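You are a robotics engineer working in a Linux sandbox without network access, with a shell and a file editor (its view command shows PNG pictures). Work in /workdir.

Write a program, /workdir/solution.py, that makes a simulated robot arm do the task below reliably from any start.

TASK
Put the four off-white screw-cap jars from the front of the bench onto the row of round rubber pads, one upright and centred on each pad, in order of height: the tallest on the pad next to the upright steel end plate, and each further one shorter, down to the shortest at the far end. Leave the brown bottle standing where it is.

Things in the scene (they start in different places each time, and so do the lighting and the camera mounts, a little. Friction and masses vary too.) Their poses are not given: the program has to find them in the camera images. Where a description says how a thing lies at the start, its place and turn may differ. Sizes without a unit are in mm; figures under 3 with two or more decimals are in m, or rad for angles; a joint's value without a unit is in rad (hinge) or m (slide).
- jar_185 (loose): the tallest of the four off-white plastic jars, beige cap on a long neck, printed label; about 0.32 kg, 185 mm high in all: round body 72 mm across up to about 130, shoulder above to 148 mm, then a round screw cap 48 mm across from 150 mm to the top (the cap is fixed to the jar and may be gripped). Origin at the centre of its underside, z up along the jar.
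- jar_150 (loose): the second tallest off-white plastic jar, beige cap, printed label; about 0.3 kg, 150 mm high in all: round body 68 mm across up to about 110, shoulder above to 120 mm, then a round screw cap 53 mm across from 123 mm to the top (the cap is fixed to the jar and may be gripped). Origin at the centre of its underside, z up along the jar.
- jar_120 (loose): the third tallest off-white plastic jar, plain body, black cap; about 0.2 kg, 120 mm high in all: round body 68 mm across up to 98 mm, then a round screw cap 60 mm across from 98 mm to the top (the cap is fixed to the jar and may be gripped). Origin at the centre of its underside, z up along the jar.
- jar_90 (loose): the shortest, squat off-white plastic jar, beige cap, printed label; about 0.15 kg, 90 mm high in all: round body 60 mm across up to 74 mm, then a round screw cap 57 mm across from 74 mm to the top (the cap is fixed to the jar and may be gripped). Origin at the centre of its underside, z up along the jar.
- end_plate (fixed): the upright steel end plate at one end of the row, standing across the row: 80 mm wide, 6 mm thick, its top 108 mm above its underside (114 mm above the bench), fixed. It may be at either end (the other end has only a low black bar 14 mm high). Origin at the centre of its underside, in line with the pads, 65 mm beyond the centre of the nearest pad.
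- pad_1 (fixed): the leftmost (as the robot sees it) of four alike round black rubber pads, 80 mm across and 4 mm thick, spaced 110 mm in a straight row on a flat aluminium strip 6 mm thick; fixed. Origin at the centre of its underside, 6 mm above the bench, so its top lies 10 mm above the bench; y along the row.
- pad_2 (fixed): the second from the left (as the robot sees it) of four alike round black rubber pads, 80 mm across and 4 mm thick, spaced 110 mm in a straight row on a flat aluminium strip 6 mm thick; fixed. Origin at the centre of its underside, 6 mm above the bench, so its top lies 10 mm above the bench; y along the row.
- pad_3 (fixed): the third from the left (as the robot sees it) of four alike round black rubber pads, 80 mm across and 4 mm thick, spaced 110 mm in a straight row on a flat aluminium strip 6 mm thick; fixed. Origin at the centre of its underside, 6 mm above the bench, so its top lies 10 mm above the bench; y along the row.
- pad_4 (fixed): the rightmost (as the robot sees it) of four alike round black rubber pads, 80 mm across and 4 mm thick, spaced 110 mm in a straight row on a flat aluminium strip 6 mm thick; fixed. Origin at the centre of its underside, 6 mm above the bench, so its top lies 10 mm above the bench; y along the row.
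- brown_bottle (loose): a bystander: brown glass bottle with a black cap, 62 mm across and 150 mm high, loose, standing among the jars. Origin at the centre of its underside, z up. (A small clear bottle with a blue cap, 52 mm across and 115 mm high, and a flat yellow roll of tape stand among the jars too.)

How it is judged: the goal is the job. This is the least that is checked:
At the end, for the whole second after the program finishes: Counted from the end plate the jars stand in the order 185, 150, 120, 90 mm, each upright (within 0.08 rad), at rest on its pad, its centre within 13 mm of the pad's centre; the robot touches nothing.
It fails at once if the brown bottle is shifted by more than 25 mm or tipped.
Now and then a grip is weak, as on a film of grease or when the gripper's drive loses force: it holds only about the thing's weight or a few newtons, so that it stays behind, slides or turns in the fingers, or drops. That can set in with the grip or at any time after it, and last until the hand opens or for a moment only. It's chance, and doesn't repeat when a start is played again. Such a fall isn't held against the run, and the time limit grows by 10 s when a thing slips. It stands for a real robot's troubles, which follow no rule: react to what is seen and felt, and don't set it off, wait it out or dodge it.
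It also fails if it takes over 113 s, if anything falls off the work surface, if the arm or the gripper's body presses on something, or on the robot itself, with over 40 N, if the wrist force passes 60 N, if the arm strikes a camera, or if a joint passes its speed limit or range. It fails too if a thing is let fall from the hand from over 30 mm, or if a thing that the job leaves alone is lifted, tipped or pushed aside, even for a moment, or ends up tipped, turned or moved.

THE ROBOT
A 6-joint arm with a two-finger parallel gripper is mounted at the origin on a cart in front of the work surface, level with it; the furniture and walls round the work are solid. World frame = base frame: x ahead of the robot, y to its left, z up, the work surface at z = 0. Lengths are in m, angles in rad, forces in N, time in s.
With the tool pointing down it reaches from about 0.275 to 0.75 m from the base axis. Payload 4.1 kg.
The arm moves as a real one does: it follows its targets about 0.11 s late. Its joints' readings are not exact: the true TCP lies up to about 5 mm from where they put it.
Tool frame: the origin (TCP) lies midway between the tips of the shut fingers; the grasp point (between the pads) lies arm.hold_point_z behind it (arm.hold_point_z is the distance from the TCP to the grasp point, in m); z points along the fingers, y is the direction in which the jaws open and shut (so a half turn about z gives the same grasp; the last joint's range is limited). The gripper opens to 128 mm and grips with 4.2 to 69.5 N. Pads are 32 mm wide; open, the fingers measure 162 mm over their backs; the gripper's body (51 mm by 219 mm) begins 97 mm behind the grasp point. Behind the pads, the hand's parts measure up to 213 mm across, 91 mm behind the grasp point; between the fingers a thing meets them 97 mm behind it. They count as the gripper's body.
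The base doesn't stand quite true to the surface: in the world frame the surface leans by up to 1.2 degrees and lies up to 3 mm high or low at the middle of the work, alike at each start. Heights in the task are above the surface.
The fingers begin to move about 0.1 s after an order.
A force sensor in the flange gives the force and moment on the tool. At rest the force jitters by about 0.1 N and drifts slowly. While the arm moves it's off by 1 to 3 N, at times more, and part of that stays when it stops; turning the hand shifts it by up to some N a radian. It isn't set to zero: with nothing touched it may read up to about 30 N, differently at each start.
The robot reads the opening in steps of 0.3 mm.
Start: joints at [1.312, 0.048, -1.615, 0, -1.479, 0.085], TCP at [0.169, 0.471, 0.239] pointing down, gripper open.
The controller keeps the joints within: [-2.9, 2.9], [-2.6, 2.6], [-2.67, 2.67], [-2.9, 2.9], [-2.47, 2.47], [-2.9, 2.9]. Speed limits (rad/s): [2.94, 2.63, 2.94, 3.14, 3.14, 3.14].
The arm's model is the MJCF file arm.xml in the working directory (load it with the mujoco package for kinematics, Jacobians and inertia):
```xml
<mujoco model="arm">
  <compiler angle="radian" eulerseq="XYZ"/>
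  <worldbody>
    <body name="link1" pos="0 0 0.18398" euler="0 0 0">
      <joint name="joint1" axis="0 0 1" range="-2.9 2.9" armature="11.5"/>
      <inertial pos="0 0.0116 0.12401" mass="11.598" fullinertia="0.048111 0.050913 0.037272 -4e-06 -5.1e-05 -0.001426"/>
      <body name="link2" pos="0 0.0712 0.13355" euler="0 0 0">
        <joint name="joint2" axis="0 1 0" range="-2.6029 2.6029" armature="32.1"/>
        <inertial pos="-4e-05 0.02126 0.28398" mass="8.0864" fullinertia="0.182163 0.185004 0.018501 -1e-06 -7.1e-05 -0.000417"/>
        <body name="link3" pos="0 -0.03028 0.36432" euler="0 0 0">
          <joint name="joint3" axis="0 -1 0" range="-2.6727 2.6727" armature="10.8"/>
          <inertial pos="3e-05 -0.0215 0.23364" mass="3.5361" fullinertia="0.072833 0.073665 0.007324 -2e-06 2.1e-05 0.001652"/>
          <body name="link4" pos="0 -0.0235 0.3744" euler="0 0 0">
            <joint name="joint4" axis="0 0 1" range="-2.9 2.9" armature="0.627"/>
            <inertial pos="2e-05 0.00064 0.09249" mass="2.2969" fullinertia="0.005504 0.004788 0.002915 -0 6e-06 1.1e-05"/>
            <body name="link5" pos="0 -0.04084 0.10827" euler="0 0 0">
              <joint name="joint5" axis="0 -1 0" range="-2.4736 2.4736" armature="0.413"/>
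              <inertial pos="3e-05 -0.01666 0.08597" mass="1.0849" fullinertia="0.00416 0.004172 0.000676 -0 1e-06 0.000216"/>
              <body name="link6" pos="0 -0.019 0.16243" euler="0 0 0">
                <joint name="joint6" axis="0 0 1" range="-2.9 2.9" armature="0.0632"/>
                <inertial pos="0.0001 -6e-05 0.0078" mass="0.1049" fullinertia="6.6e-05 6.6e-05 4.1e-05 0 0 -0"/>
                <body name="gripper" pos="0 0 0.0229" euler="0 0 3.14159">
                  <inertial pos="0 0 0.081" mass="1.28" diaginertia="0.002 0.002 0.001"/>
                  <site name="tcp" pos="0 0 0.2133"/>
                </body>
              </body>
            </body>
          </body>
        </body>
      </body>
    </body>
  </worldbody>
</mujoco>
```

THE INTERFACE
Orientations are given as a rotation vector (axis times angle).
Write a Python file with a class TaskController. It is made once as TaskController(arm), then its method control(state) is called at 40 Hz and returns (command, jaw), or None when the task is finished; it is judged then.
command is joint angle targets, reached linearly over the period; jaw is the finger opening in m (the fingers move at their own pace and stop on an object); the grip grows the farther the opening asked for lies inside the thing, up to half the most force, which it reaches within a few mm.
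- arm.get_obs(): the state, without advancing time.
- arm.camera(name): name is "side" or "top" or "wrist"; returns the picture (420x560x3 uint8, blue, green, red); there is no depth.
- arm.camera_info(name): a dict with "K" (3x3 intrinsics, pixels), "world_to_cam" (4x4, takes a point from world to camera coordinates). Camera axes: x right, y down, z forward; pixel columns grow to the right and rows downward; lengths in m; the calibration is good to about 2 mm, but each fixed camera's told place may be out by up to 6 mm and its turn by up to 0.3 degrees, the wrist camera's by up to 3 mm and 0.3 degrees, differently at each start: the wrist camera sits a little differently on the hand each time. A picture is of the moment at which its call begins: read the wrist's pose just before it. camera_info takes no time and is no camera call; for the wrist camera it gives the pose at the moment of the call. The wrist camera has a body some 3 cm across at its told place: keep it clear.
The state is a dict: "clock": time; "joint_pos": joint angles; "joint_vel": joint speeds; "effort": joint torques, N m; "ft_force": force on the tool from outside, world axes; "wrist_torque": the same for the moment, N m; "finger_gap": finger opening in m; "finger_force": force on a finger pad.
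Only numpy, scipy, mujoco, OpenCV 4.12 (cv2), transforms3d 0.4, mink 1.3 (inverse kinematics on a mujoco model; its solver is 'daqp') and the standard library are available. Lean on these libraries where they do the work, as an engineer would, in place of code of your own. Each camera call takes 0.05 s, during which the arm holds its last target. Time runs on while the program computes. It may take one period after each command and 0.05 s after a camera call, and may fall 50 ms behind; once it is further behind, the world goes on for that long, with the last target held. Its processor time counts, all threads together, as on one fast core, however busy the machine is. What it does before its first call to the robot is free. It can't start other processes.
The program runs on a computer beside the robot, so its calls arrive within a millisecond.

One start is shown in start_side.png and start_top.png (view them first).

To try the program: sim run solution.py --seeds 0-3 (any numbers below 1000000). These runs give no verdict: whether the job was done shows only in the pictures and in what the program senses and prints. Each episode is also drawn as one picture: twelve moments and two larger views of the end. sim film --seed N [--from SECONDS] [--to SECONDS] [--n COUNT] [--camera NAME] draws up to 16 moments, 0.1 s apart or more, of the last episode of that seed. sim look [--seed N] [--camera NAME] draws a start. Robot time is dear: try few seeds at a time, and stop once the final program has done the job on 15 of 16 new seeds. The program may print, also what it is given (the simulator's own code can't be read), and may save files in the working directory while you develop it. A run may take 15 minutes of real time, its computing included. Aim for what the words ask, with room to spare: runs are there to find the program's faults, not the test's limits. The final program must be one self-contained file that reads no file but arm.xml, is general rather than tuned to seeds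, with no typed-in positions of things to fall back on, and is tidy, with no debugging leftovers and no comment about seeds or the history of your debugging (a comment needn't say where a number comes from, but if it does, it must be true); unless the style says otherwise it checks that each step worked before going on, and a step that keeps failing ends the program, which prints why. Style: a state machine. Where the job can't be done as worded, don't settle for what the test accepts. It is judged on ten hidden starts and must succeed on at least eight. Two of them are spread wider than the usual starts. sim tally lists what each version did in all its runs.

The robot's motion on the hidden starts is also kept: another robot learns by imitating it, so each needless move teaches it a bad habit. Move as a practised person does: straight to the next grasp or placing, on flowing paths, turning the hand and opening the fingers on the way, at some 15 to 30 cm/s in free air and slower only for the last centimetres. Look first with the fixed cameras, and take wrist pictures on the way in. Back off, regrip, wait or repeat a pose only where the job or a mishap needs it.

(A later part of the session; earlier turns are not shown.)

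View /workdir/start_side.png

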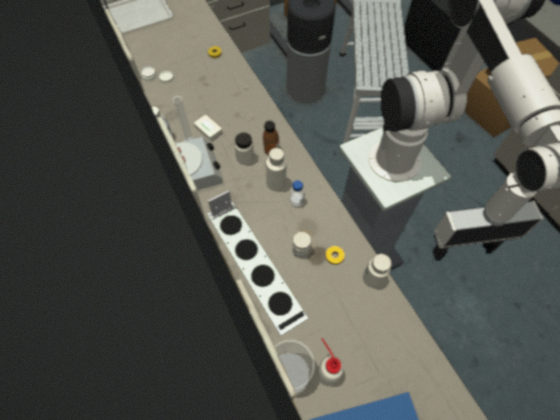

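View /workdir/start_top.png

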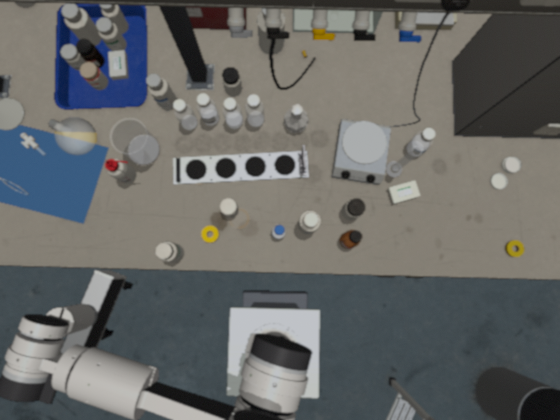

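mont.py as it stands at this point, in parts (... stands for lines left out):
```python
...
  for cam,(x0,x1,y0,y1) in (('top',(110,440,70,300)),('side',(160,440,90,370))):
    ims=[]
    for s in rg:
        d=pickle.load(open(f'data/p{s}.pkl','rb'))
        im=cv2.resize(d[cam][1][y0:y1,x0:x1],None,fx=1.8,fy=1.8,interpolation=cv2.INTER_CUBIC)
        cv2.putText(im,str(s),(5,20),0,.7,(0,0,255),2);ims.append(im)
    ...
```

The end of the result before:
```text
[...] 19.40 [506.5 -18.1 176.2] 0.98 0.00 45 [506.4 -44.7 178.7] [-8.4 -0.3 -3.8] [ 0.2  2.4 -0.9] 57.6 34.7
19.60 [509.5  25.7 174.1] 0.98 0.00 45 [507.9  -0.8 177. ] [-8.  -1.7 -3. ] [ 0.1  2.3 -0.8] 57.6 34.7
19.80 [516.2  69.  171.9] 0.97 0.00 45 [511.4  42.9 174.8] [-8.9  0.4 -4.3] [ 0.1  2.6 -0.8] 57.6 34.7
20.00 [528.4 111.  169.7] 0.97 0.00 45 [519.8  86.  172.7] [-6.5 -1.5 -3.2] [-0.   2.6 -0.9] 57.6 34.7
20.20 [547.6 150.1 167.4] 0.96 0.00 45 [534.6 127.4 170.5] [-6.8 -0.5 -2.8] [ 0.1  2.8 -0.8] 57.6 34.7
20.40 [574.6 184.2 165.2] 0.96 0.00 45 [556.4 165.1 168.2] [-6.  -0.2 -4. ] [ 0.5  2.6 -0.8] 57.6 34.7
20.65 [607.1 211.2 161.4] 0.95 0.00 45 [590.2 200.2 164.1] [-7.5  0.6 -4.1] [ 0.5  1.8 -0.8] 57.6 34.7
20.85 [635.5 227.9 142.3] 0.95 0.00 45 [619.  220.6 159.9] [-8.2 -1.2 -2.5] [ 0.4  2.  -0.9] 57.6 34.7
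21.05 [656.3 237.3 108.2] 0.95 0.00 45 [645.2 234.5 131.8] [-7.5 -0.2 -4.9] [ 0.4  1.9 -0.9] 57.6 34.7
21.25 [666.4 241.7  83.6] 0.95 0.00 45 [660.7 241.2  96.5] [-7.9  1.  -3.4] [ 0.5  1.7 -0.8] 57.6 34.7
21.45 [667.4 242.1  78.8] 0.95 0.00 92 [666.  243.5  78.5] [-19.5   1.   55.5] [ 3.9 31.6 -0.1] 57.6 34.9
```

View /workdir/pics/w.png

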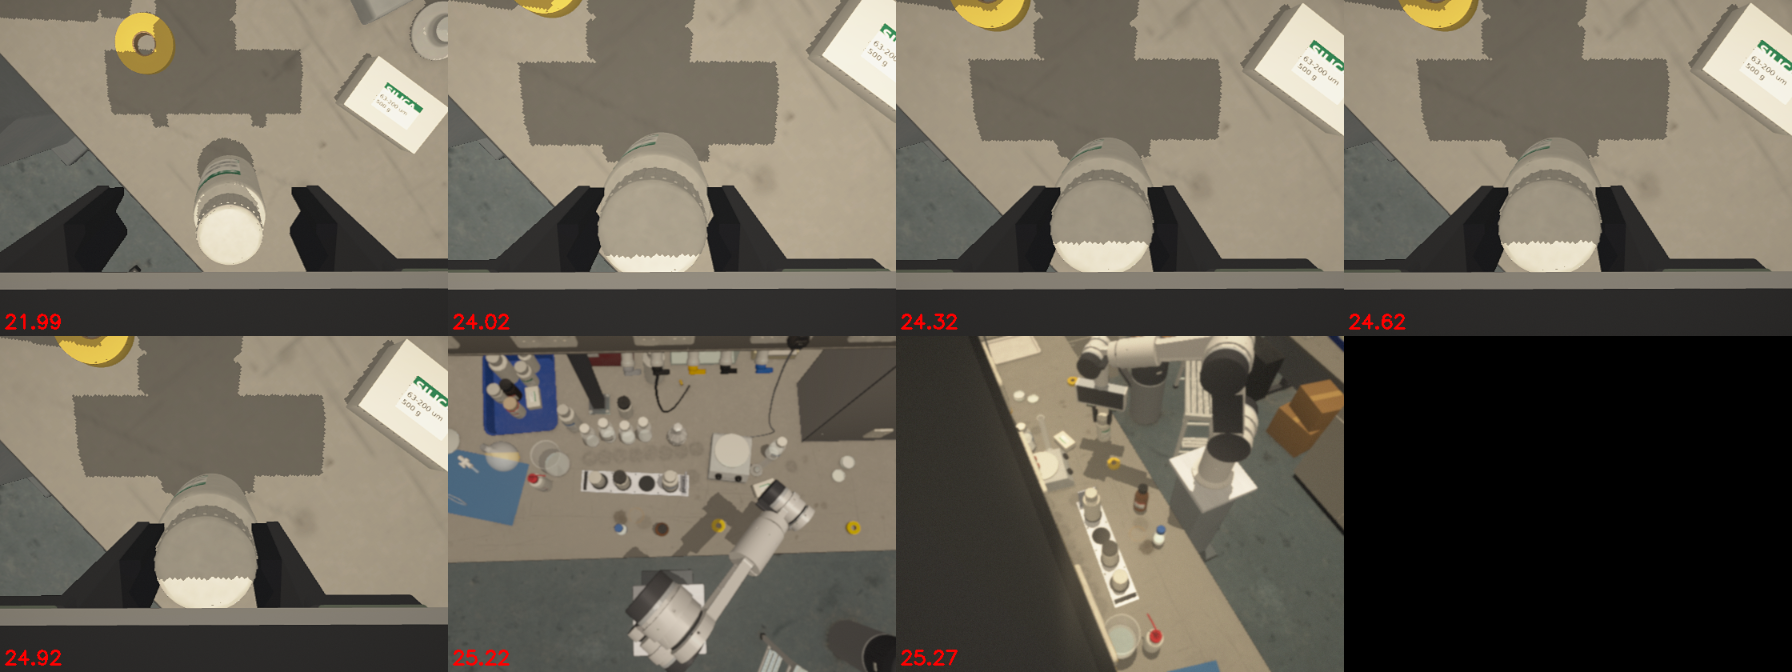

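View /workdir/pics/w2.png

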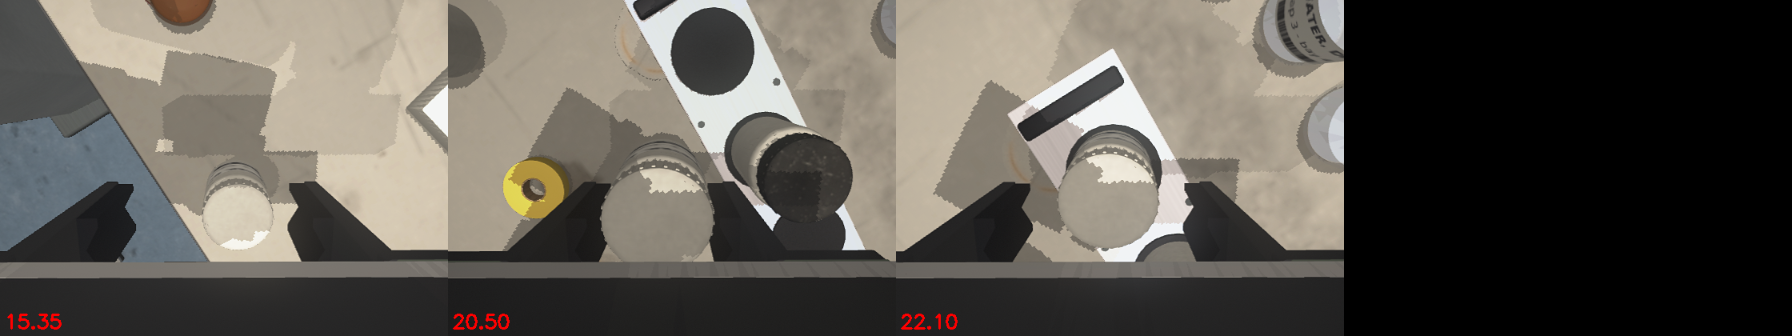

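```bash
cd /workdir; cp solution.py v1.py; cat > solution.py <<'E'
"""Stand four jars on a row of pads in order of height, the tallest next to the end plate.

Things are found by laying their known outlines on the edges in the pictures: first in the two
fixed views, then in wrist pictures taken on the way. TaskController holds the state machine.

A hand pose is the array (x, y, z, yaw, tilt, jaw): the grasp point, the direction of the camera's
side of the hand, the lean of the fingers towards that direction, and the opening asked for.
Moving things are modelled as spheres (x, y, z, radius), obstacles as upright posts (x, y, top, radius).
"""
import functools
import itertools
from collections import Counter, deque
from dataclasses import dataclass

import cv2
import mink
import mujoco
import numpy as np
from scipy.ndimage import convolve1d
from scipy.spatial import ConvexHull, cKDTree
from scipy.spatial.distance import cdist
from scipy.spatial.transform import Rotation

cv2.setNumThreads(1)


@dataclass(frozen=True)
class Shape:
    """A round container: a body, a shoulder and a cap on one axis."""
    name: str
    height: float
    radius: float
    body_top: float
    cap_radius: float
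    cap_bottom: float
    cap_colour: str


JARS = (Shape("jar_185", 0.185, 0.036, 0.130, 0.0240, 0.150, "light"),
        Shape("jar_150", 0.150, 0.034, 0.110, 0.0265, 0.123, "light"),
        Shape("jar_120", 0.120, 0.034, 0.098, 0.0300, 0.098, "dark"),
        Shape("jar_90", 0.090, 0.030, 0.074, 0.0285, 0.074, "light"))
BROWN = Shape("brown bottle", 0.150, 0.031, 0.100, 0.018, 0.128, "dark")
CLEAR = Shape("clear bottle", 0.115, 0.026, 0.075, 0.017, 0.095, "blue")
TAPE = Shape("tape", 0.018, 0.031, 0.009, 0.031, 0.009, "yellow")

PAD_RADIUS, PAD_TOP, PLATE_TOP, BAR_TOP = 0.040, 0.010, 0.114, 0.020
PAD_STATIONS = (np.arange(4) - 1.5) * 0.110
END_STATION = PAD_STATIONS[-1] + 0.065

PERIOD = 0.025
LAG = 4  # periods by which the arm trails its targets
REACH = (0.275, 0.75)
JAW_MAX = 0.128
CAMERA_ON_HAND = np.array([0.068, 0.010, -0.182])  # from the grasp point, in tool axes
YAW, TILT, JAW = 3, 4, 5
UP = np.array([0.0, 0.0, 1.0])

FREE_SPEED, CARRY_SPEED, NEAR_SPEED, SINK_SPEED, TOUCH_SPEED = 0.28, 0.21, 0.12, 0.028, 0.014
TURN_SPEED = 1.3
FIRM_GRIP, TOUCH_FORCE, BUMP_FORCE = 22.0, 5.0, 18.0
GOOD_MATCH = 0.4  # least outline score that counts as seeing a thing
CENTRED = 0.007  # a jar seen further than this from its pad's centre is placed again
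MAX_SETBACKS = 5  # for each jar


class Setback(Exception):
    """A step did not work; remedy is the state that deals with it."""

    def __init__(self, reason, remedy=None):
        super().__init__(reason)
        self.remedy = remedy


# ---------------------------------------------------------------- geometry

def unit(v):
    return v / np.linalg.norm(v, axis=-1, keepdims=True)


def level_distance(a, b=np.zeros(2)):
    return np.linalg.norm(a[..., :2] - b[..., :2], axis=-1)


def heading(angle):
    return np.stack([np.cos(angle), np.sin(angle), np.zeros_like(angle)], axis=-1)


def bearing(v):
    return np.arctan2(v[1], v[0])


def span(half, step):
    return np.arange(-round(half / step), round(half / step) + 1) * step


def full_turn(count):
    return np.linspace(0, 2 * np.pi, count, endpoint=False)


def lattice(xs, ys, zs=(0.0,)):
    return np.stack(np.meshgrid(xs, ys, zs, indexing="ij"), axis=-1).reshape(-1, 3)


def square(half, step):
    return lattice(span(half, step), span(half, step))


def circle(centre, radius, axis=UP, count=24):
    """Points and tangents of a circle."""
    u = unit(np.cross(axis, [0.6, 0.0, 0.8]))
    angle = full_turn(count)[:, None]
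    radial = np.cos(angle) * u + np.sin(angle) * np.cross(axis, u)
    return centre + radius * radial, np.cross(axis, radial)


def joined(curves):
    return tuple(np.vstack(part) for part in zip(*curves))


def in_sight(eye, points, spheres):
    """Which points are not hidden from the eye by any of the spheres."""
    rays, centres = points - eye, spheres[:, :3] - eye
    share = np.clip(rays @ centres.T / (rays ** 2).sum(axis=1, keepdims=True), 0, 1)
    return (np.linalg.norm(share[..., None] * rays[:, None] - centres, axis=-1) > spheres[:, 3]).all(axis=1)


@dataclass(eq=False)
class Thing:
    shape: Shape
    base: np.ndarray
    axis: np.ndarray

    @property
    def lying(self):
        return self.axis[2] < 0.5

    @property
    def grip_height(self):
        """Just under the shoulder of a standing jar, at the middle of a lying one."""
        return self.shape.height / 2 if self.lying else self.shape.body_top - 0.016

    @property
    def grip_point(self):
        return self.base + self.grip_height * self.axis

    @property
    def opening(self):
        return 2 * self.shape.radius + 0.032

    @property
    def standoff(self):
        """How far behind the grip point the hand is well clear of the jar."""
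        return self.shape.height - self.grip_height + 0.055

    def spheres(self):
        r = self.shape.radius
        along = np.linspace(min(r, self.shape.height - r), self.shape.height - r, 5)
        return np.c_[self.base + along[:, None] * self.axis, np.full(5, r)]

    def posts(self):
        """Flat things count as 5 cm high, so that jars are carried round them."""
        posts = self.spheres()
        posts[:, 2] = np.maximum(posts[:, 2] + posts[:, 3], 0.05)
        return posts if self.lying else posts[-1:]

    def outline(self, eye):
        """Points and tangents of the rims and flanks that show from the eye."""
        s, base, axis = self.shape, self.base, self.axis
        aside = eye - base - (eye - base) @ axis * axis
        curves = []
        for radius, low, high in ((s.radius, 0.0, s.body_top), (s.cap_radius, s.cap_bottom, s.height)):
            curves += [circle(base + h * axis, radius, axis) for h in (low, high)]
            cos = radius / np.linalg.norm(aside)
            if cos < 1:
                count = int((high - low) / 0.008 * np.linalg.norm(aside) / np.linalg.norm(eye - base))
                along = np.linspace(low, high, count + 2)[1:-1, None] * axis
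                for sin in np.sqrt(1 - cos ** 2) * np.array([-1, 1]):
                    flank = radius * (cos * unit(aside) + sin * np.cross(axis, unit(aside)))
                    curves.append((base + flank + along, np.tile(axis, (count, 1))))
        points, tangents = joined(curves)
        rays = (points - base)[:, None] + unit(eye - points)[:, None] * np.arange(0.004, 0.2, 0.008)[:, None]
        h = rays @ axis
        solid = np.interp(h, [0, s.body_top, s.cap_bottom, s.height],
                          [s.radius, s.radius, s.cap_radius, s.cap_radius], left=0, right=0)
        shows = (np.linalg.norm(rays - h[..., None] * axis, axis=-1) > solid - 2e-4).all(axis=1)
        return points[shows], tangents[shows]


# ---------------------------------------------------------------- vision

class Camera:
    def __init__(self, K, R, eye):
        self.K, self.R, self.eye = K, R, eye

    def project(self, points):
        p = (points - self.eye) @ (self.R @ self.K.T)
        return p[..., :2] / np.maximum(p[..., 2:], 1e-3)

    def sees(self, points, spheres):
        framed = (abs(self.project(points) / self.K[:2, 2] - 1) < 0.95).all(axis=1)
        return framed & in_sight(self.eye, points, spheres)


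class View(Camera):
    """One picture: its log colours and, for each pixel, the direction of the edge there."""

    def __init__(self, info, image):
        pose = np.linalg.inv(info["world_to_cam"])
        super().__init__(np.array(info["K"]), pose[:3, :3], pose[:3, 3])
        self.log = cv2.GaussianBlur(np.log(image.astype(np.float32) + 12), (0, 0), 0.7)
        gx, gy = (cv2.Sobel(self.log, -1, *d, scale=1 / 8) for d in ((1, 0), (0, 1)))
        xx, yy, xy = (cv2.transform(m, np.full((1, 3), 1 / 3)) for m in (gx * gx, gy * gy, gx * gy))
        strength = xx + yy + 0.015 ** 2
        self.edges = cv2.merge([(xx - yy) / strength, 2 * xy / strength])

    def sample(self, layer, points):
        """Values of an image layer at world points; zero outside the picture."""
        px = self.project(points).astype(np.float32).reshape(-1, 2)
        values = cv2.remap(layer, np.resize(px, (len(px) // 256 + 1, 256, 2)), None, cv2.INTER_LINEAR)
        return values.reshape(-1, layer.shape[2])[:len(px)].reshape(*points.shape[:-1], layer.shape[2])

    def brightness(self, points):
        return self.sample(self.log, points).mean(axis=-1)

    def tint(self, spots):
        """The log colours relative to that of the bench, which most of the spots show."""
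        return self.log - np.median(self.sample(self.log, spots[::10]), axis=0)

    def match(self, points, tangents, shifts):
        """How well the picture's edges run along an outline (-1 to 1), for each shift of it."""
        t = unit(self.project(points + 1e-4 * tangents) - self.project(points))
        wanted = np.stack([t[:, 1] ** 2 - t[:, 0] ** 2, -2 * t[:, 0] * t[:, 1]], axis=-1)
        return np.tensordot(self.sample(self.edges, points + shifts[:, None]), wanted) / len(points)

    def refine(self, points, tangents, spheres, half):
        """Score and 3D shift that lay an outline, partly hidden by the spheres, on a close picture."""
        shows = self.sees(points, spheres)
        if shows.sum() < 16:
            return 0.0, np.zeros(3)
        points, tangents = points[shows], tangents[shows]
        shifts = square(half, 0.0015)
        shift = shifts[self.match(points, tangents, shifts).argmax()]
        sight = unit(points.mean(axis=0) + shift - self.eye)
        shifts = lattice(span(0.003, 0.001), span(0.003, 0.001), span(0.014, 0.002))
        shifts = shift + shifts @ np.array([[1, 0, 0], [0, 1, 0], sight])
        score = self.match(points, tangents, shifts)
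        return score.max(), np.average(shifts, axis=0, weights=np.exp((score - score.max()) / 0.02))


def best_first(finds):
    return sorted(finds, key=lambda find: -find[0])


def find_row(view):
    """Pad centres in a fixed view, and how much darker than its surroundings the faintest pad is."""
    step = 0.004
    xs, ys = np.arange(REACH[0], REACH[1] + 0.1, step), span(REACH[1], step)
    plane = lattice(xs, ys, [PAD_TOP])
    r = np.hypot(*np.meshgrid(span(0.052, step), span(0.052, step)))
    disc, ring = r < PAD_RADIUS - 0.003, abs(r - PAD_RADIUS - 0.007) < 0.005
    contrast = cv2.filter2D(view.brightness(plane).reshape(len(xs), -1), -1, ring / ring.sum() - disc / disc.sum())
    rough = []
    for angle in np.pi / 2 + span(0.6, 0.03):
        faintest = np.min([cv2.warpAffine(contrast, np.array([[1, 0, -dy], [0, 1, -dx]]), contrast.shape[::-1])
                           for dx, dy, _ in PAD_STATIONS[:, None] * heading(angle) / step], axis=0)
        rough.append((faintest.max(), plane[faintest.argmax()], angle))
    score, centre, angle = best_first(rough)[0]
    shifts, fine = square(0.006, 0.001), []
    for turn in span(0.03, 0.003):
        pads = centre + PAD_STATIONS[:, None] * heading(angle + turn)
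        inner, outer = (joined(circle(p, PAD_RADIUS + d) for p in pads)[0] + shifts[:, None] for d in (-0.003, 0.003))
        rim = (np.exp(view.brightness(outer)) - np.exp(view.brightness(inner))).mean(axis=1)
        fine.append((rim.max(), pads + shifts[rim.argmax()]))
    return best_first(fine)[0][1], score


def bar_contrast(view, centre, along):
    """How clearly a plain black bar lies across the row at this place."""
    line = centre + span(0.03, 0.005)[:, None] * np.cross(UP, along) + (BAR_TOP - PAD_TOP) * UP
    flanks = np.minimum(*(view.brightness(line + d * along) for d in (-0.017, 0.017)))
    return np.percentile(flanks - view.brightness(line), 25)


def has_colour(colour, tint):
    blue, green, red = tint.T
    return {"light": (green > -0.35) & (abs(red - blue) < 0.4),
            "dark": (green < -0.25) & (abs(red - blue) < 0.5),
            "blue": blue - red > 0.4,
            "yellow": (red - blue > 0.6) & (green > -0.5)}[colour]


def best_shift(views, thing, shifts):
    score = np.mean([view.match(*thing.outline(view.eye), shifts) for view in views], axis=0)
    return score.max(), Thing(thing.shape, thing.base + shifts[score.argmax()], thing.axis)


def patches(spots, size):
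    """Split spots into neighbourhoods, each as (one spot, shifts from it to the others)."""
    while len(spots):
        near = level_distance(spots, spots[0]) < size
        yield spots[0], spots[near] - spots[0]
        spots = spots[~near]


def find_standing(views, shape, spots):
    """The likeliest places among the spots for the shape to stand, as (score, thing)."""
    top, tint = views[0], views[0].tint(spots)
    for offset in circle(shape.height * UP, 0.65 * shape.cap_radius, count=5)[0]:
        spots = spots[has_colour(shape.cap_colour, top.sample(tint, spots + offset))]
    spots = spots[top.match(*circle(shape.height * UP, shape.cap_radius, count=12), spots) > 0.25]
    rough = best_first(best_shift(views, Thing(shape, spot, UP), shifts) for spot, shifts in patches(spots, 0.06))
    fine = best_first(best_shift(views, thing, square(0.004, 0.001)) for _, thing in rough[:5])
    return [find for find in fine if find[0] > 0.3]


def find_lying(views, shape, spots):
    """The likeliest way for the shape to lie with its middle over one of the spots, as [(score, thing)]."""
    def fit(middle, angles, shifts):
        return [best_shift(views, Thing(shape, middle - shape.height / 2 * a, a), shifts) for a in heading(angles)]

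    rough = best_first(find for middle, shifts in patches(spots + shape.radius * UP, 0.2)
                       for find in fit(middle, full_turn(36), shifts))
    return best_first(find for _, thing in rough[:4]
                      for find in fit(thing.grip_point, bearing(thing.axis) + span(0.1, 0.025), square(0.006, 0.0015)))[:1]


def plane_terms(points):
    """What the bench plane's height at mid reach and its two slopes are multiplied by at these points."""
    return np.stack([np.ones_like(points[..., 0]), points[..., 0] - np.mean(REACH), points[..., 1]], axis=-1)


class Scene:
    """What is known of the bench. The pads are listed from the end plate, the jars from the tallest."""

    def __init__(self, top, side):
        self.plane, self.plane_covariance = np.zeros(3), np.diag([0.005, 0.012, 0.012]) ** 2
        self.first_top = top
        self.alignment = None
        pads, contrast = find_row(top)
        if contrast < 0.3:
            raise Setback("the row of pads is not to be seen")
        self.side_offset = (pads - find_row(side)[0]).mean(axis=0)
        if np.linalg.norm(self.side_offset) > 0.04:
            self.side_offset = np.zeros(3)
        side.eye += self.side_offset
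        views = top, side
        centre, along = pads.mean(axis=0), unit(pads[-1] - pads[0])
        first, last = (sum(bar_contrast(v, centre + end * along, along) for v in views) for end in (-END_STATION, END_STATION))
        self.pads = pads if last > first else pads[::-1].copy()

        spots = lattice(np.arange(0.15, REACH[1] + 0.05, 0.004), span(REACH[1], 0.004))
        self.spots = spots[(level_distance(spots) > REACH[0]) & (level_distance(spots) < REACH[1] + 0.05)]
        front = (self.spots[:, 0] < centre[0] + 0.1) & ~self.on_strip(self.spots, 0.02)
        self.things = self.identify(views, self.spots[front])
        self.jars = self.things[:len(JARS)]
        self.clutter = self.find_clutter(views)

    @staticmethod
    def identify(views, spots):
        """The best-scoring way to give every container a place of its own."""
        options = [find_standing(views, shape, spots) for shape in (*JARS, BROWN)]
        if not all(options):
            raise Setback("a jar or the brown bottle is not to be seen")
        options += filter(None, (find_standing(views, shape, spots)[:1] for shape in (CLEAR, TAPE)))
        for choice in sorted(itertools.product(*options), key=lambda finds: -sum(score for score, _ in finds)):
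            things = [thing for _, thing in choice]
            if all(level_distance(a.base, b.base) > 0.055 for a, b in itertools.combinations(things, 2)):
                return things
        raise Setback("the jars cannot be told apart")

    def find_clutter(self, views):
        """Points behind the containers that neither view shows to be empty: the other laboratory ware."""
        xs = np.arange(max(thing.base[0] for thing in self.things), REACH[1] + 0.17, 0.01)
        points = lattice(xs, span(REACH[1], 0.01), np.arange(0.06, 0.27, 0.02))
        for view in views:
            tint = view.tint(self.spots)
            shading = cv2.medianBlur((128 + 400 * np.clip(tint, -0.1, 0.1)).astype(np.uint8), 41)
            seen = view.sample(tint - (shading - np.float32(128)) / 400, points)
            points = points[(seen.max(axis=1) > 0.1) | (seen.min(axis=1) < -0.75)]
        eye = views[0].eye
        backdrop = eye + (points - eye) * eye[2] / (eye[2] - points[:, 2:])
        known = np.vstack([thing.spheres() for thing in self.things]) + [0, 0, 0, 0.025]
        return cKDTree(points[in_sight(eye, backdrop, known) & ~self.on_strip(backdrop, 0.03)])

    def find_jars_again(self, top, side):
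        """Look for every jar that is no longer where it was, standing or lying."""
        alignment = 0 if self.alignment is None else self.alignment
        top.eye += alignment
        side.eye += alignment + self.side_offset
        views = top, side
        moved = [jar for jar in self.jars if jar.lying or best_shift(views, jar, square(0.008, 0.002))[0] < GOOD_MATCH]
        for jar in list(moved):
            others = np.vstack([thing.posts() for thing in self.things if thing not in moved])
            spots = self.grounded(self.spots[cdist(self.spots[:, :2], others[:, :2]).min(axis=1) > 0.05])
            change = cv2.blur(abs(top.log - self.first_top.log), (13, 13))
            changed = spots[top.sample(change, spots + jar.shape.radius * UP).max(axis=1) > 0.1]
            finds = best_first(find_standing(views, jar.shape, spots) + find_lying(views, jar.shape, changed))
            if not finds or finds[0][0] < GOOD_MATCH:
                raise Setback(f"{jar.shape.name} is nowhere to be seen")
            jar.base, jar.axis = finds[0][1].base, finds[0][1].axis
            moved.remove(jar)

    def align(self, shift):
        """Take the first wrist sighting's level shift as the fixed cameras' common error."""
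        if self.alignment is None:
            self.alignment = shift * [1, 1, 0]
            self.pads += self.alignment
            for thing in self.things:
                thing.base = thing.base + self.alignment

    def learn_height(self, terms, surprise, sigma):
        """Kalman update of the bench plane, and of all that rests on it, from a measured height."""
        gain = self.plane_covariance @ terms / (self.height_doubt(terms) ** 2 + sigma ** 2)
        self.plane_covariance -= np.outer(gain, terms @ self.plane_covariance)
        self.plane += gain * surprise
        for point in (*self.pads, *(thing.base for thing in self.things)):
            point[2] += plane_terms(point) @ gain * surprise

    def height_doubt(self, terms):
        return np.sqrt(terms @ self.plane_covariance @ terms)

    def on_strip(self, points, margin):
        along = unit(self.pads[-1] - self.pads[0])
        local = (points - self.pads.mean(axis=0)) @ np.c_[along, np.cross(UP, along)]
        return (abs(local) < np.array([END_STATION + 0.02, PAD_RADIUS + 0.012]) + margin).all(axis=-1)

    def grounded(self, points):
        """The points brought down to the bench or to the level of the pads."""
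        height = plane_terms(points) @ self.plane + PAD_TOP * self.on_strip(points, 0.0)
        return points + (height - points[..., 2])[..., None] * UP

    def pad_of(self, jar):
        return self.pads[self.jars.index(jar)]

    def is_placed(self, jar):
        return jar.axis[2] > 0.999 and level_distance(jar.base, self.pad_of(jar)) < CENTRED

    def others(self, jar):
        return [thing for thing in self.things if thing is not jar]

    def posts(self, things):
        """The given things, the end plate and the bar as obstacles."""
        centre, along = self.pads.mean(axis=0), unit(self.pads[-1] - self.pads[0])
        across = span(0.036, 0.018)[:, None] * np.cross(UP, along)
        ends = [np.c_[centre + station * along + across + (top - PAD_TOP) * UP, np.full(len(across), 0.006)]
                for station, top in ((-END_STATION, PLATE_TOP), (END_STATION, BAR_TOP))]
        return np.vstack(ends + [thing.posts() for thing in things])

    def clutter_cost(self, spheres):
        """0 for spheres well clear of the clutter, 1 when one touches it."""
        distance = self.clutter.query(spheres[..., :3], distance_upper_bound=0.09)[0]
        return np.maximum(0.03 + spheres[..., 3] - distance, 0).max(axis=-1) / 0.03


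# ---------------------------------------------------------------- planning

def orientation(poses):
    angles = np.stack([poses[..., YAW], -poses[..., TILT], np.full_like(poses[..., YAW], np.pi)], axis=-1)
    return Rotation.from_euler("ZYX", angles.reshape(-1, 3)).as_matrix().reshape(*poses.shape[:-1], 3, 3)


def moved(pose, shift):
    return pose + np.r_[shift, 0, 0, 0]


def backed(pose, distance):
    return moved(pose, -distance * orientation(pose)[:, 2])


def with_jaw(pose, jaw):
    return np.r_[pose[:JAW], jaw]


def gripper_spheres(gap):
    """The fingers and the gripper's body, in tool axes about the grasp point."""
    fingers = [(0, side * (gap / 2 + out), z, r) for side in (-1, 1)
               for out, z, r in ((0.006, -0.005, 0.017), (0.012, -0.035, 0.018), (0.02, -0.065, 0.02))]
    return np.array(fingers + [(0, y, -0.12, 0.03) for y in span(0.087, 0.029)])


def hand_spheres(gap):
    """The gripper with the camera and the wrist behind it."""
    behind = [(*CAMERA_ON_HAND, 0.025), (0, 0, -0.19, 0.05), (0, 0, -0.28, 0.06), (0, 0, -0.39, 0.1)]
    return np.vstack([gripper_spheres(gap), behind])


def held_spheres(jar, pose):
    spheres = jar.spheres()
    spheres[:, :3] = (spheres[:, :3] - pose[:3]) @ orientation(pose)
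    return spheres


def in_world(spheres, point, R):
    centres = point[..., None, :] + spheres[:, :3] @ R.swapaxes(-1, -2)
    return np.concatenate([centres, np.broadcast_to(spheres[:, 3:], (*centres.shape[:-1], 1))], axis=-1)


def placed(spheres, poses):
    return in_world(spheres, poses[..., :3], orientation(poses))


def side_gaps(spheres, posts):
    distance = cdist(spheres[..., :2].reshape(-1, 2), posts[:, :2]).reshape(*spheres.shape[:-1], len(posts))
    return distance - spheres[..., 3:] - posts[:, 3]


def clearance(spheres, posts):
    radius = spheres[..., 3:]
    aside, above = side_gaps(spheres, posts) + radius, spheres[..., 2:3] - posts[:, 2]
    return (np.hypot(np.maximum(aside, 0), np.maximum(above, 0)) - radius).min(axis=(-1, -2))


def cramped(scene, poses, posts):
    """A cost for each pose that rises as the open hand gets near to other things."""
    spheres = placed(hand_spheres(poses[0, JAW]), poses)
    return 12 * np.maximum(1 - clearance(spheres, posts) / 0.03, 0) ** 2 + 1.5 * scene.clutter_cost(spheres)


def upright_grasp(scene, jar, posts, yaw_now):
    """Poses to take a standing jar from above and to put it on its pad: (cost, pick, put)."""
    picks, puts = (np.array([[*point, yaw, 0, jar.opening] for yaw in bearing(point) + span(2.4, 0.1)])
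                   for point in (jar.grip_point, scene.pad_of(jar) + jar.grip_height * UP))
    tight = cramped(scene, picks, posts)[:, None] + cramped(scene, puts, posts)
    turning = 0.4 * abs(picks[:, YAW, None] - yaw_now) + 0.6 * abs(picks[:, YAW, None] - puts[:, YAW])
    i, j = np.unravel_index((tight + turning).argmin(), tight.shape)
    return tight[i, j], picks[i], puts[j]


def righting_grasps(scene, jar, posts):
    """Pairs of poses (pick, put), best first, between which a quarter turn stands a lying jar up.

    It goes on its pad where the leaning hand has room there, or else on a free piece of bench.
    """
    def awkward(poses):
        wrist = placed(hand_spheres(jar.opening), poses)[:, -1]
        return cramped(scene, poses, posts) + 200 * out_of_reach(wrist)

    spots = scene.grounded(jar.grip_point + square(0.2, 0.05))
    room = side_gaps(np.c_[spots, np.full(len(spots), jar.shape.radius)], posts).min(axis=1)
    among = (spots[:, 0] > min(thing.base[0] for thing in scene.things)) & (spots[:, 0] < scene.pads[:, 0].min())
    spots = np.vstack([scene.pad_of(jar), spots[among & (room > 0.05) & ~scene.on_strip(spots, 0.05)]])
    options = []
    for side, lean in itertools.product((1, -1), (0.4, 0.6, 0.8, 1.0)):
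        ahead = bearing(jar.grip_point)
        yaw = ahead + (bearing(-side * jar.axis) - ahead + np.pi) % (2 * np.pi) - np.pi
        pick = np.r_[jar.grip_point, yaw, side * lean, jar.opening]
        puts = np.array([[*(spot + jar.grip_height * UP), bearing(spot) + turn, side * (lean - np.pi / 2), jar.opening]
                         for spot in spots for turn in span(2.4, 0.4)])
        tight = awkward(pick[None]) + awkward(puts)
        cost = tight + 0.5 * abs(puts[:, YAW] - yaw) + abs(lean - 0.7) + 3 * level_distance(puts, pick)
        cost += 3 * (level_distance(puts, spots[0]) > CENTRED)
        options += [(-cost[i], pick, puts[i]) for i in np.argsort(cost)[:4] if tight[i] < 9]
    return [option[1:] for option in best_first(options)]


def out_of_reach(points):
    return np.maximum(abs(level_distance(points) - np.mean(REACH)) - np.ptp(REACH) / 2 + 0.02, 0)


def route(scene, start, goal, spheres, posts, carrying):
    """A short way between two raised poses that passes round or over the posts: (cost, waypoints).

    A carried jar is kept low if that costs only a modest detour.
    """
    s = np.linspace(0, 1, 21)[:, None]
    way = goal - start
    sideways = np.r_[-way[1], way[0], 0, 0, 0, 0] / max(level_distance(way), 0.1)
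    bends = (square(0.24, 0.06) if carrying else square(0.1, 0.1))[:, :2]
    paths = start + s * way + (bends @ np.c_[3 * s * (1 - s) ** 2, 3 * s ** 2 * (1 - s)].T)[..., None] * sideways
    swept = in_world(spheres, paths[..., :3], orientation(paths[0]))
    bottoms = swept[0, ..., 2] - swept[0, ..., 3]
    low = bottoms.min(axis=0) < posts[:, 2].max() + 0.025
    gaps = side_gaps(swept[:, :, low], posts)
    margin = np.clip(np.minimum(gaps[0, 0], gaps[0, -1]) - 0.003, 0.012, 0.022) if carrying else 0.03
    rise = np.where(gaps < margin, posts[:, 2] + 0.025 - bottoms[:, low, None], 0).max(axis=(-1, -2))
    rise = np.maximum(rise, np.maximum(bottoms[[0, -1]].min() - bottoms.min(axis=1), 0))
    paths[..., 2] += rise
    swept[..., 2] += rise[..., None]
    cost = (level_distance(paths[:, 1:], paths[:, :-1]).sum(axis=1) + (4.5 if carrying else 0.5) * rise.max(axis=1)
            + 10 * out_of_reach(paths).max(axis=1))
    likely = np.argsort(cost)[:9]
    cost = cost[likely] + 0.3 * scene.clutter_cost(swept[likely, 2:-2:2]).max(axis=1)
    path = paths[likely[cost.argmin()]]
    hull = ConvexHull(np.r_[np.c_[s, path[:, 2]], [[0, -1], [1, -1]]]).vertices
    arch = np.sort(hull[hull < len(s)])
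    path[:, 2] = np.interp(s[:, 0], s[arch, 0], path[arch, 2])
    return cost.min(), path


def carry_route(scene, jar, pick, put, posts):
    spheres = np.vstack([held_spheres(jar, pick)[::2], hand_spheres(2 * jar.shape.radius)])
    lift = 0.02 * jar.lying
    return route(scene, moved(pick, (0.033 + lift) * UP), moved(put, (0.022 + lift) * UP), spheres, posts, True)


def plan_order(scene, pose):
    """The order of the jars with the least travel, the lowest carries and the most room for the hand."""
    @functools.cache
    def move_cost(jar, done):
        posts = scene.posts([Thing(t.shape, scene.pad_of(t), UP) if t in done else t for t in scene.others(jar)])
        tight, pick, put = upright_grasp(scene, jar, posts, pose[YAW])
        return 0.1 * tight + carry_route(scene, jar, pick, put, posts)[0]

    def cost(order):
        starts = [pose] + [scene.pad_of(jar) for jar in order]
        return sum(level_distance(jar.base, starts[i]) + move_cost(jar, frozenset(order[:i])) for i, jar in enumerate(order))

    return min(itertools.permutations(scene.jars), key=cost)


def timed(waypoints, speeds):
    """One pose for each period along the waypoints, with the corners and the ends rounded off."""
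    waypoints = np.array(waypoints)
    steps = np.diff(waypoints, axis=0)
    turns = np.hypot(steps[:, YAW], 1.6 * steps[:, TILT])
    times = np.r_[0, np.cumsum(np.maximum(np.linalg.norm(steps[:, :3], axis=1) / speeds, turns / TURN_SPEED) + 1e-6)]
    ticks = np.arange(-9, times[-1] / PERIOD + 10) * PERIOD
    poses = np.column_stack([np.interp(ticks, times, column) for column in waypoints.T])
    window = np.hanning(25)
    return convolve1d(poses, window / window.sum(), axis=0, mode="nearest")


def reach_path(scene, start, leave, jar, pick):
    """Out by the distance leave, over to the jar and in along the fingers."""
    spheres = hand_spheres(max(start[JAW], pick[JAW]))
    way = route(scene, backed(start, leave), backed(pick, jar.standoff), spheres, scene.posts(scene.things), False)[1]
    return timed([start, backed(start, leave), *way, backed(pick, jar.standoff), backed(pick, 0.03), pick],
                 [FREE_SPEED] * (len(way) + 2) + [CARRY_SPEED, NEAR_SPEED])


def carry_path(scene, jar, pick, put, doubt):
    """Up, across and down to beyond the put pose, creeping where the jar is expected to touch."""
    way = carry_route(scene, jar, pick, put, scene.posts(scene.others(jar)))[1]
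    heights = 0.022, min(0.002 + 2 * doubt, 0.015), -0.02
    speeds = np.where(np.linalg.norm(way[1:, :3] - put[:3], axis=1) < 0.03, NEAR_SPEED, CARRY_SPEED)
    return timed([pick, *way, *(moved(put, h * UP) for h in heights)],
                 [NEAR_SPEED + (way[0, 2] - pick[2]) / 2, *speeds, 0.15, SINK_SPEED, TOUCH_SPEED])


def steered(path, change):
    """The path, easing over by a change of pose."""
    share = np.minimum(np.arange(1, len(path) + 1) / min(len(path), 16), 1)
    return path + np.outer(share ** 2 * (3 - 2 * share), change)


class Kinematics:
    def __init__(self, hold_point_z):
        model = mujoco.MjModel.from_xml_path("arm.xml")
        self.configuration = mink.Configuration(model)
        self.task = mink.FrameTask("tcp", "site", position_cost=1.0, orientation_cost=0.3)
        self.limits = [mink.ConfigurationLimit(model, min_distance_from_limits=0.05)]
        self.hold_point_z = hold_point_z

    def frame(self, joints):
        """Grasp point and orientation of the hand."""
        self.configuration.update(joints)
        tcp = self.configuration.get_transform_frame_to_world("tcp", "site").as_matrix()
        return tcp[:3, 3] - self.hold_point_z * tcp[:3, 2], tcp[:3, :3]

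    def step(self, joints, pose, seconds):
        """The joints for a pose, or as near to them as a safe joint speed gets in that time."""
        R = orientation(pose)
        tcp = pose[:3] + self.hold_point_z * R[:, 2]
        self.task.set_target(mink.SE3.from_rotation_and_translation(mink.SO3.from_matrix(R), tcp))
        self.configuration.update(joints)
        for _ in range(2):
            change = mink.solve_ik(self.configuration, [self.task], 1.0, "daqp", damping=1e-5, limits=self.limits)
            self.configuration.integrate_inplace(change, 1.0)
        change = self.configuration.q - joints
        return joints + change / max(1, abs(change).max() / (2.2 * seconds))

    def can_follow(self, joints, path):
        for pose in path[::4]:
            joints = self.step(joints, pose, 4 * PERIOD)
            point, R = self.frame(joints)
            if np.linalg.norm(point - pose[:3]) > 0.002 or abs(R - orientation(pose)).max() > 0.02:
                return False
        return True


# ---------------------------------------------------------------- state machine

class TaskController:
    """Each state is a generator that yields one hand pose a period and returns the next state.

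    survey -> (reach -> grip -> carry -> release) for each jar -> inspect -> end
    After a setback: catch (the grip failed), regrip, inspect (wrist camera) or search (fixed cameras).
    """

    def __init__(self, arm):
        self.arm = arm
        self.kinematics = Kinematics(arm.hold_point_z)
        self.state = self.joints = self.home = self.scene = self.order = None
        self.trail = deque(maxlen=12)  # the latest poses asked for
        self.forces = deque(maxlen=20)
        self.jar = None  # the jar being dealt with
        self.put = None  # the pose in which it is to be let go
        self.path = None  # the way there
        self.leave = 0.0  # how far the open hand must draw back to be clear of it
        self.setbacks = Counter()
        self.machine = self.run()

    def control(self, state):
        self.state = state
        self.forces.append(np.array(state["ft_force"]))
        pose = next(self.machine, None)
        if pose is None:
            return None
        self.trail.append(pose)
        self.joints = self.kinematics.step(self.joints, pose, PERIOD)
        return self.joints, float(pose[JAW])

    def run(self):
        self.joints = np.array(self.state["joint_pos"])
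        point, R = self.hand()
        self.home = np.r_[point, bearing(R[:, 0]), 0, JAW_MAX]
        self.trail.extend(self.trail.maxlen * [self.home])
        state = self.survey
        while state:
            try:
                state = yield from state()
            except Setback as setback:
                print(f"{self.state['clock']:.1f} s, {state.__name__}: {setback}")
                self.setbacks[self.jar] += 1
                if self.setbacks[self.jar] > MAX_SETBACKS and setback.remedy != self.catch:
                    print(f"Giving up after repeated setbacks: {setback}.")
                    yield from self.brake()
                    return
                state = setback.remedy or state
        print("Every jar was seen standing centred on its pad.")

    # Senses

    @property
    def pose(self):
        return self.trail[-1]

    def hand(self):
        return self.kinematics.frame(self.state["joint_pos"])

    def look(self, camera):
        return View(self.arm.camera_info(camera), self.arm.camera(camera))

    def push(self):
        """The force on the hand beyond its recent level."""
        return self.forces[-1] - np.median(self.forces, axis=0)

    def hand_is_empty(self):
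        return self.state["finger_gap"] < 2 * self.jar.shape.cap_radius - 0.007

    def locate(self, jar, half, remedy, may_lean=False):
        """Find a jar in a wrist picture, within half of where it is believed to be."""
        gripper = in_world(gripper_spheres(self.state["finger_gap"]), *self.hand())
        view = self.look("wrist")
        axes = heading(bearing(jar.axis) + span(0.06, 0.06)) if jar.lying else [jar.axis]
        if may_lean and not jar.lying:
            axes = [UP, *unit(UP + 0.13 * heading(full_turn(8)))]
        finds = []
        for axis in axes:
            guess = Thing(jar.shape, jar.grip_point - jar.grip_height * axis, axis)
            score, shift = view.refine(*guess.outline(view.eye), gripper, half)
            finds.append((score - 0.06 * (0.5 < axis[2] < 1), Thing(jar.shape, guess.base + shift, axis)))
        score, found = best_first(finds)[0]
        if score < GOOD_MATCH:
            raise Setback(f"{jar.shape.name} is not where it should be", remedy)
        return found

    def update(self, jar, found):
        rest = self.scene.grounded(found.grip_point if found.lying else found.base)[2] + jar.shape.radius * found.lying
        jar.base, jar.axis = np.r_[found.base[:2], rest], found.axis

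    def pad_rims(self):
        pad = self.scene.pad_of(self.jar)
        return joined(circle(p, PAD_RADIUS, count=36) for p in self.scene.pads if level_distance(p, pad) < 0.15)

    def pad_blockers(self, carried, point, R):
        others = [thing.spheres() for thing in self.scene.others(self.jar)]
        return np.vstack([in_world(carried, point, R), *others]) + [0, 0, 0, 0.006]

    def best_pad_view(self, carried):
        """The moment of the carry at which the wrist camera sees most of the pads."""
        info, rims = self.arm.camera_info("wrist"), self.pad_rims()[0]
        mount = (np.array(info["world_to_cam"])[:3, :3] @ self.hand()[1]).T
        to_go = level_distance(self.path, self.put)

        def worth(i):
            pose = self.path[max(i - LAG, 0)]
            R = orientation(pose)
            camera = Camera(np.array(info["K"]), R @ mount, pose[:3] + R @ CAMERA_ON_HAND)
            return camera.sees(rims, self.pad_blockers(carried, pose[:3], R)).sum() - 100 * to_go[i]

        return max(np.flatnonzero((to_go > 0.02) & (to_go < 0.2))[::3], key=worth, default=0)

    def refine_pads(self, carried):
        blockers = self.pad_blockers(carried, *self.hand())
        score, shift = self.look("wrist").refine(*self.pad_rims(), blockers, 0.018)
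        if score > 0.7:
            self.scene.pads[:, :2] += shift[:2]
            self.scene.learn_height(plane_terms(self.scene.pad_of(self.jar)), shift[2], 0.003)

    # Pieces of motion

    def follow(self, path):
        """Move the empty hand; on a bump, go back the way it came."""
        for pose in path:
            if np.linalg.norm(self.push()) > BUMP_FORCE:
                yield from list(self.trail)[-LAG::-1] + [self.trail[0]]
                raise Setback("the hand bumped into something", self.search)
            yield pose

    def brake(self):
        step = with_jaw(self.pose - self.trail[-2], 0)
        for share in (0.75, 0.5, 0.25, 0):
            yield self.pose + share * step

    def let_go(self):
        """Stop pressing down and open the fingers."""
        pose = np.r_[self.pose[:2], self.hand()[0][2], self.pose[YAW:JAW], self.jar.opening]
        for _ in range(40):
            yield pose
            if self.state["finger_gap"] > 2 * self.jar.shape.radius + 0.008:
                self.forces = deque([self.forces[-1]], self.forces.maxlen)
                return
        raise Setback("the fingers do not open")

    def draw_back(self):
        if self.leave:
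            yield from timed([self.pose, backed(self.pose, self.leave)], FREE_SPEED)
            self.leave = 0.0

    # States

    def survey(self):
        """Find everything with the fixed cameras and choose the order of work."""
        yield self.pose
        self.scene = Scene(self.look("top"), self.look("side"))
        self.order = plan_order(self.scene, self.pose)
        return self.reach

    def choose_grasp(self, jar):
        posts = self.scene.posts(self.scene.others(jar))
        if not jar.lying:
            return upright_grasp(self.scene, jar, posts, self.pose[YAW])[1:]
        for pick, put in righting_grasps(self.scene, jar, posts):
            path = np.vstack([reach_path(self.scene, self.pose, self.leave, jar, pick), carry_path(self.scene, jar, pick, put, 0)])
            if self.kinematics.can_follow(self.joints, path):
                return pick, put
        raise Setback(f"{jar.shape.name} lies where it cannot be stood up", self.search)

    def reach(self):
        """Go to the next jar. On the way out check the last one; on the way in look at the next."""
        scene, last = self.scene, self.jar
        jar = next(jar for jar in (last, *self.order) if jar and not scene.is_placed(jar))
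        pick, self.put = self.choose_grasp(jar)
        path = reach_path(scene, self.pose, self.leave, jar, pick)
        if self.leave:
            clear = np.argmax(np.linalg.norm(path[:, :3] - self.pose[:3], axis=1) > self.leave - 0.02)
            yield from self.follow(path[:clear])
            self.leave, path = 0.0, path[clear:]
            self.update(last, self.locate(last, 0.018, self.inspect))
            if not scene.is_placed(last):
                raise Setback(f"{last.shape.name} is off the centre of its pad", self.inspect)
        self.jar = jar
        near = np.argmax(np.linalg.norm(path[:, :3] - backed(pick, jar.standoff - 0.012)[:3], axis=1) < 0.022)
        yield from self.follow(path[:near])
        found = self.locate(jar, 0.027, self.search)
        turn = np.cross(jar.axis, found.axis)[2]
        scene.align(found.base - jar.base)
        if not self.setbacks[jar]:
            scene.learn_height(plane_terms(jar.base), found.base[2] - jar.base[2], 0.006)
        self.update(jar, found)
        yield from self.follow(steered(path[near:-LAG], np.r_[jar.grip_point - pick[:3], turn, 0, 0]))
        return self.grip

    def grip(self):
        """Close the fingers until they hold the jar's body firmly."""
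        shape = self.jar.shape
        pose = with_jaw(self.pose, 2 * shape.cap_radius - 0.012)
        gaps = deque(maxlen=3)
        for _ in range(30):
            yield pose
            gaps.append(self.state["finger_gap"])
            on_body = abs(gaps[0] - 2 * shape.radius) < 0.005 and np.ptp(gaps) < 0.0004
            if on_body and self.state["finger_force"] > FIRM_GRIP:
                return self.carry
        raise Setback(f"no firm grip on {shape.name}", self.regrip)

    def carry(self):
        """Take the jar to its place, looking at the pads on the way, and lower it until it touches."""
        scene, jar, pick, gap = self.scene, self.jar, self.pose, self.state["finger_gap"]
        pad = scene.pad_of(jar)
        if not jar.lying:
            jar.base, jar.axis = np.r_[pick[:2], jar.base[2]], UP
        target = pad if level_distance(self.put, pad) < PAD_RADIUS else scene.grounded(self.put[:3])
        turn = orientation(self.put) @ orientation(pick).T
        terms = plane_terms(target) - plane_terms(jar.base)
        undisturbed = not (self.setbacks[jar] or jar.lying)

        def put_pose():
            return np.r_[target + turn @ (pick[:3] - jar.base), self.put[YAW:JAW], pick[JAW]]

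        self.put = put_pose()
        self.path = carry_path(scene, jar, pick, self.put, scene.height_doubt(terms) if undisturbed else 0.005)
        carried = np.vstack([held_spheres(jar, pick), gripper_spheres(gap)])
        moment = self.best_pad_view(carried)
        for i in range(len(self.path)):
            if self.state["finger_force"] < FIRM_GRIP or abs(self.state["finger_gap"] - gap) > 0.002:
                raise Setback(f"the grip on {jar.shape.name} is failing", self.catch)
            if i > self.forces.maxlen:
                if level_distance(self.pose, self.put) < 0.003 and self.push()[2] > TOUCH_FORCE:
                    break
                if np.linalg.norm(self.push()) > BUMP_FORCE:
                    raise Setback(f"{jar.shape.name} bumped into something", self.catch)
            if i == moment:
                self.refine_pads(carried)
                self.path[i:] = steered(self.path[i:], put_pose() - self.put)
                self.put = put_pose()
            yield self.path[i]
        else:
            raise Setback(f"{jar.shape.name} was not felt to touch down", self.regrip)
        surprise = self.hand()[0][2] - self.put[2]
        if undisturbed and abs(surprise) < 0.003 + 3 * scene.height_doubt(terms):
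            scene.learn_height(terms, surprise, 0.0012)
        self.leave = jar.standoff
        jar.base, jar.axis = target.copy(), UP
        return self.release

    def release(self):
        yield from self.let_go()
        more = self.scene.is_placed(self.jar) and not all(map(self.scene.is_placed, self.order))
        return self.reach if more else self.inspect

    def catch(self):
        """Set the jar down at the free place nearest to where the grip failed."""
        scene, jar = self.scene, self.jar
        point, R = self.hand()
        if abs(R[2, 2]) < 0.99:
            upright = abs(self.pose[TILT] - self.put[TILT]) < 0.3
            jar.axis = UP if upright else heading(bearing(jar.axis) + self.pose[YAW] - self.path[0, YAW])
        above = jar.shape.radius if jar.lying else self.put[2] - scene.grounded(self.put[:3])[2]
        rests = np.c_[scene.grounded(self.path[:, :3]) + above * UP, self.path[:, YAW:]]
        foot = (0, 0, above - jar.shape.radius, jar.shape.radius)
        room = clearance(placed(np.vstack([foot, hand_spheres(jar.opening)]), rests), scene.posts(scene.others(jar)))
        there = np.argmin(np.linalg.norm(self.path[:, :3] - point, axis=1) + (room < 0.004))
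        yield from self.brake()
        here = np.argmin(np.linalg.norm(self.path - self.pose, axis=1))
        way = self.path[np.linspace(here, there, abs(there - here) + 1).round().astype(int)]
        if level_distance(way[-1], self.pose) > 0.003:
            way[:, 2] = np.maximum(way[:, 2], self.pose[2])
            for pose in timed([self.pose, *way], CARRY_SPEED):
                if self.hand_is_empty():
                    yield from self.brake()
                    break
                yield pose
        speed = 0.0
        while self.pose[2] > rests[there, 2] - 0.003 and self.push()[2] < TOUCH_FORCE and not self.hand_is_empty():
            on_body = self.state["finger_gap"] > 2 * jar.shape.radius - 0.003
            may_hang = 0.04 if on_body and not jar.lying else jar.shape.height - jar.grip_height + 0.02
            speed = np.clip(3 * (self.pose[2] - rests[there, 2] - may_hang), 0.02, min(speed + 0.03, CARRY_SPEED))
            yield moved(self.pose, -speed * PERIOD * UP)
        self.update(jar, Thing(jar.shape, point if self.hand_is_empty() else self.pose[:3] - jar.grip_height * jar.axis, jar.axis))
        return self.regrip

    def regrip(self):
        """Open the fingers and, if the jar stands between them, take it again from there."""
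        scene, jar = self.scene, self.jar
        lost = self.hand_is_empty()
        yield from self.let_go()
        self.leave = max(jar.grip_point[2] + jar.standoff - self.pose[2], 0.0)
        if lost or abs(self.pose[TILT]) > 0.1:
            return self.inspect
        yield from 8 * [self.pose]  # the jar may rock
        self.update(jar, self.locate(jar, 0.021, self.inspect, may_lean=True))
        if scene.is_placed(jar):
            return self.release
        goal = np.r_[jar.grip_point, self.pose[YAW:]]
        if np.linalg.norm(goal - self.pose) > 0.004:
            yield from self.follow(timed([self.pose, np.r_[goal[:2], self.pose[2:]], goal], NEAR_SPEED))
        return self.grip

    def inspect(self):
        """Draw back from the jar and see with the wrist camera how it stands."""
        if not self.leave:
            yield from self.brake()
        yield from self.draw_back()
        self.update(self.jar, self.locate(self.jar, 0.045, self.search, may_lean=self.setbacks[self.jar] > 0))
        return None if all(map(self.scene.is_placed, self.order)) else self.reach

    def search(self):
        """Clear the fixed cameras' view and look for jars that have moved or fallen over."""
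        scene = self.scene
        yield from self.brake()
        yield from self.draw_back()
        start = np.r_[self.pose[:2], max(self.pose[2], self.home[2]), self.pose[YAW:]]
        way = route(scene, start, self.home, hand_spheres(JAW_MAX), scene.posts(scene.things), False)[1]
        yield from timed([self.pose, *way], FREE_SPEED)
        scene.find_jars_again(self.look("top"), self.look("side"))
        return None if all(map(scene.is_placed, self.order)) else self.reach
E
cat >> wrap.txt <<'E'
    def locate(s,jar,half,remedy,may_lean=False):
        _sc.clear()
        try: f=_TC.locate(s,jar,half,remedy,may_lean)
        except Setback: print('  miss',np.round(_sc,2)); raise
        pad=s.scene.pad_of(jar)
        print('  %.2f'%s.state['clock'],jar.shape.name,jar.base.round(3),'%.2f'%max(_sc),((f.base-jar.base)*1e3).round(1),f.axis.round(2) if f.axis[2]<1 else '', 'PADERR %.1f'%(1e3*level_distance(f.base,pad)) if level_distance(f.base,pad)<.04 else '');return f
    def release(s):
        print('  touch %.1f'%(1e3*(s.hand()[0][2]-s.put[2])),'rise %.0f'%(1e3*(s.path[:,2].max()-s.path[0,2])),'padscore',np.round(_sc[-1],2),(s.scene.plane*1e3).round(1))
        return (yield from _TC.release(s))
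_sc=[];_rf=View.refine
def _r(*a):
    r=_rf(*a);_sc.append(r[0]);return r
View.refine=_r
E
cat > t4.py <<'E'
from solution import *
import pickle,time,sys,v1
np.set_printoptions(precision=3,suppress=True,linewidth=200)
kin=Kinematics(.0115)
for s in range(24):
    d=pickle.load(open(f'data/p{s}.pkl','rb'));t0=time.process_time()
    sc=Scene(View(*d['top']),View(*d['side']));t1=time.process_time()
    pose=np.array([.169,.471,.25,1.227,0,.128]);order=plan_order(sc,pose);t2=time.process_time()
    o=v1.Scene(v1.View(*d['top']),v1.View(*d['side']))
    out='%d %.2f %.2f d%.0f '%(s,t1-t0,t2-t1,1e3*max(np.linalg.norm(a.base-b.base) for a,b in zip(sc.things,o.things)));leave=0;allp=[]
    for j in order:
        posts=sc.posts(sc.others(j));t,pick,put=upright_grasp(sc,j,posts,pose[YAW])
        p=reach_path(sc,pose,leave,j,pick);c1=min(clearance(placed(hand_spheres(x[JAW]),x),posts) for x in p)
        q=carry_path(sc,j,pick,put,.002);q=q[:-50]
        h=placed(held_spheres(j,pick)[:1],q);g=side_gaps(h,posts);ab=h[...,2:3]-h[...,3:]-posts[:,2]
        c2=min(clearance(placed(hand_spheres(2*j.shape.radius),q),posts).min(),np.hypot(np.maximum(g,0),np.maximum(ab,0)).min())
        c3=clearance(placed(hand_spheres(j.opening),np.array([pick,put])),posts).min()
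        out+='| %s h%3.0f c%2.0f %2.0f %2.0f '%(j.shape.name[4:].rjust(3),1e3*(q[:,2].max()-q[0,2]),c1*1e3,c2*1e3,c3*1e3)
        j.base=sc.pad_of(j).copy();pose=put;leave=j.standoff;allp+=[p,q]
    print(out,kin.can_follow(d['st']['joint_pos'],np.vstack(allp)))
E
OMP_NUM_THREADS=1 python t4.py
```

```text
0 0.51 0.31 d1 | 150 h 33 c150 39 59 | 120 h 33 c 5 30 40 |  90 h 45 c 5 23 30 | 185 h 38 c 5 23 30  True
Traceback (most recent call last):
  File "/workdir/t4.py", line 13, in <module>
    p=reach_path(sc,pose,leave,j,pick);c1=min(clearance(placed(hand_spheres(x[JAW]),x),posts) for x in p)
  File "/workdir/solution.py", line 627, in reach_path
    way = route(scene, backed(start, leave), backed(pick, jar.standoff), spheres, scene.posts(scene.things), False)[1]
          ~~~~~^^^^^^^^^^^^^^^^^^^^^^^^^^^^^^^^^^^^^^^^^^^^^^^^^^^^^^^^^^^^^^^^^^^^^^^^^^^^^^^^^^^^^^^^^^^^^^^^^^^^
  File "/workdir/solution.py", line 576, in route
    rise = np.where(gaps < margin, posts[:, 2] + 0.025 - bottoms[:, low, None], 0).max(axis=(-1, -2))
ValueError: zero-size array to reduction operation maximum which has no identity
```

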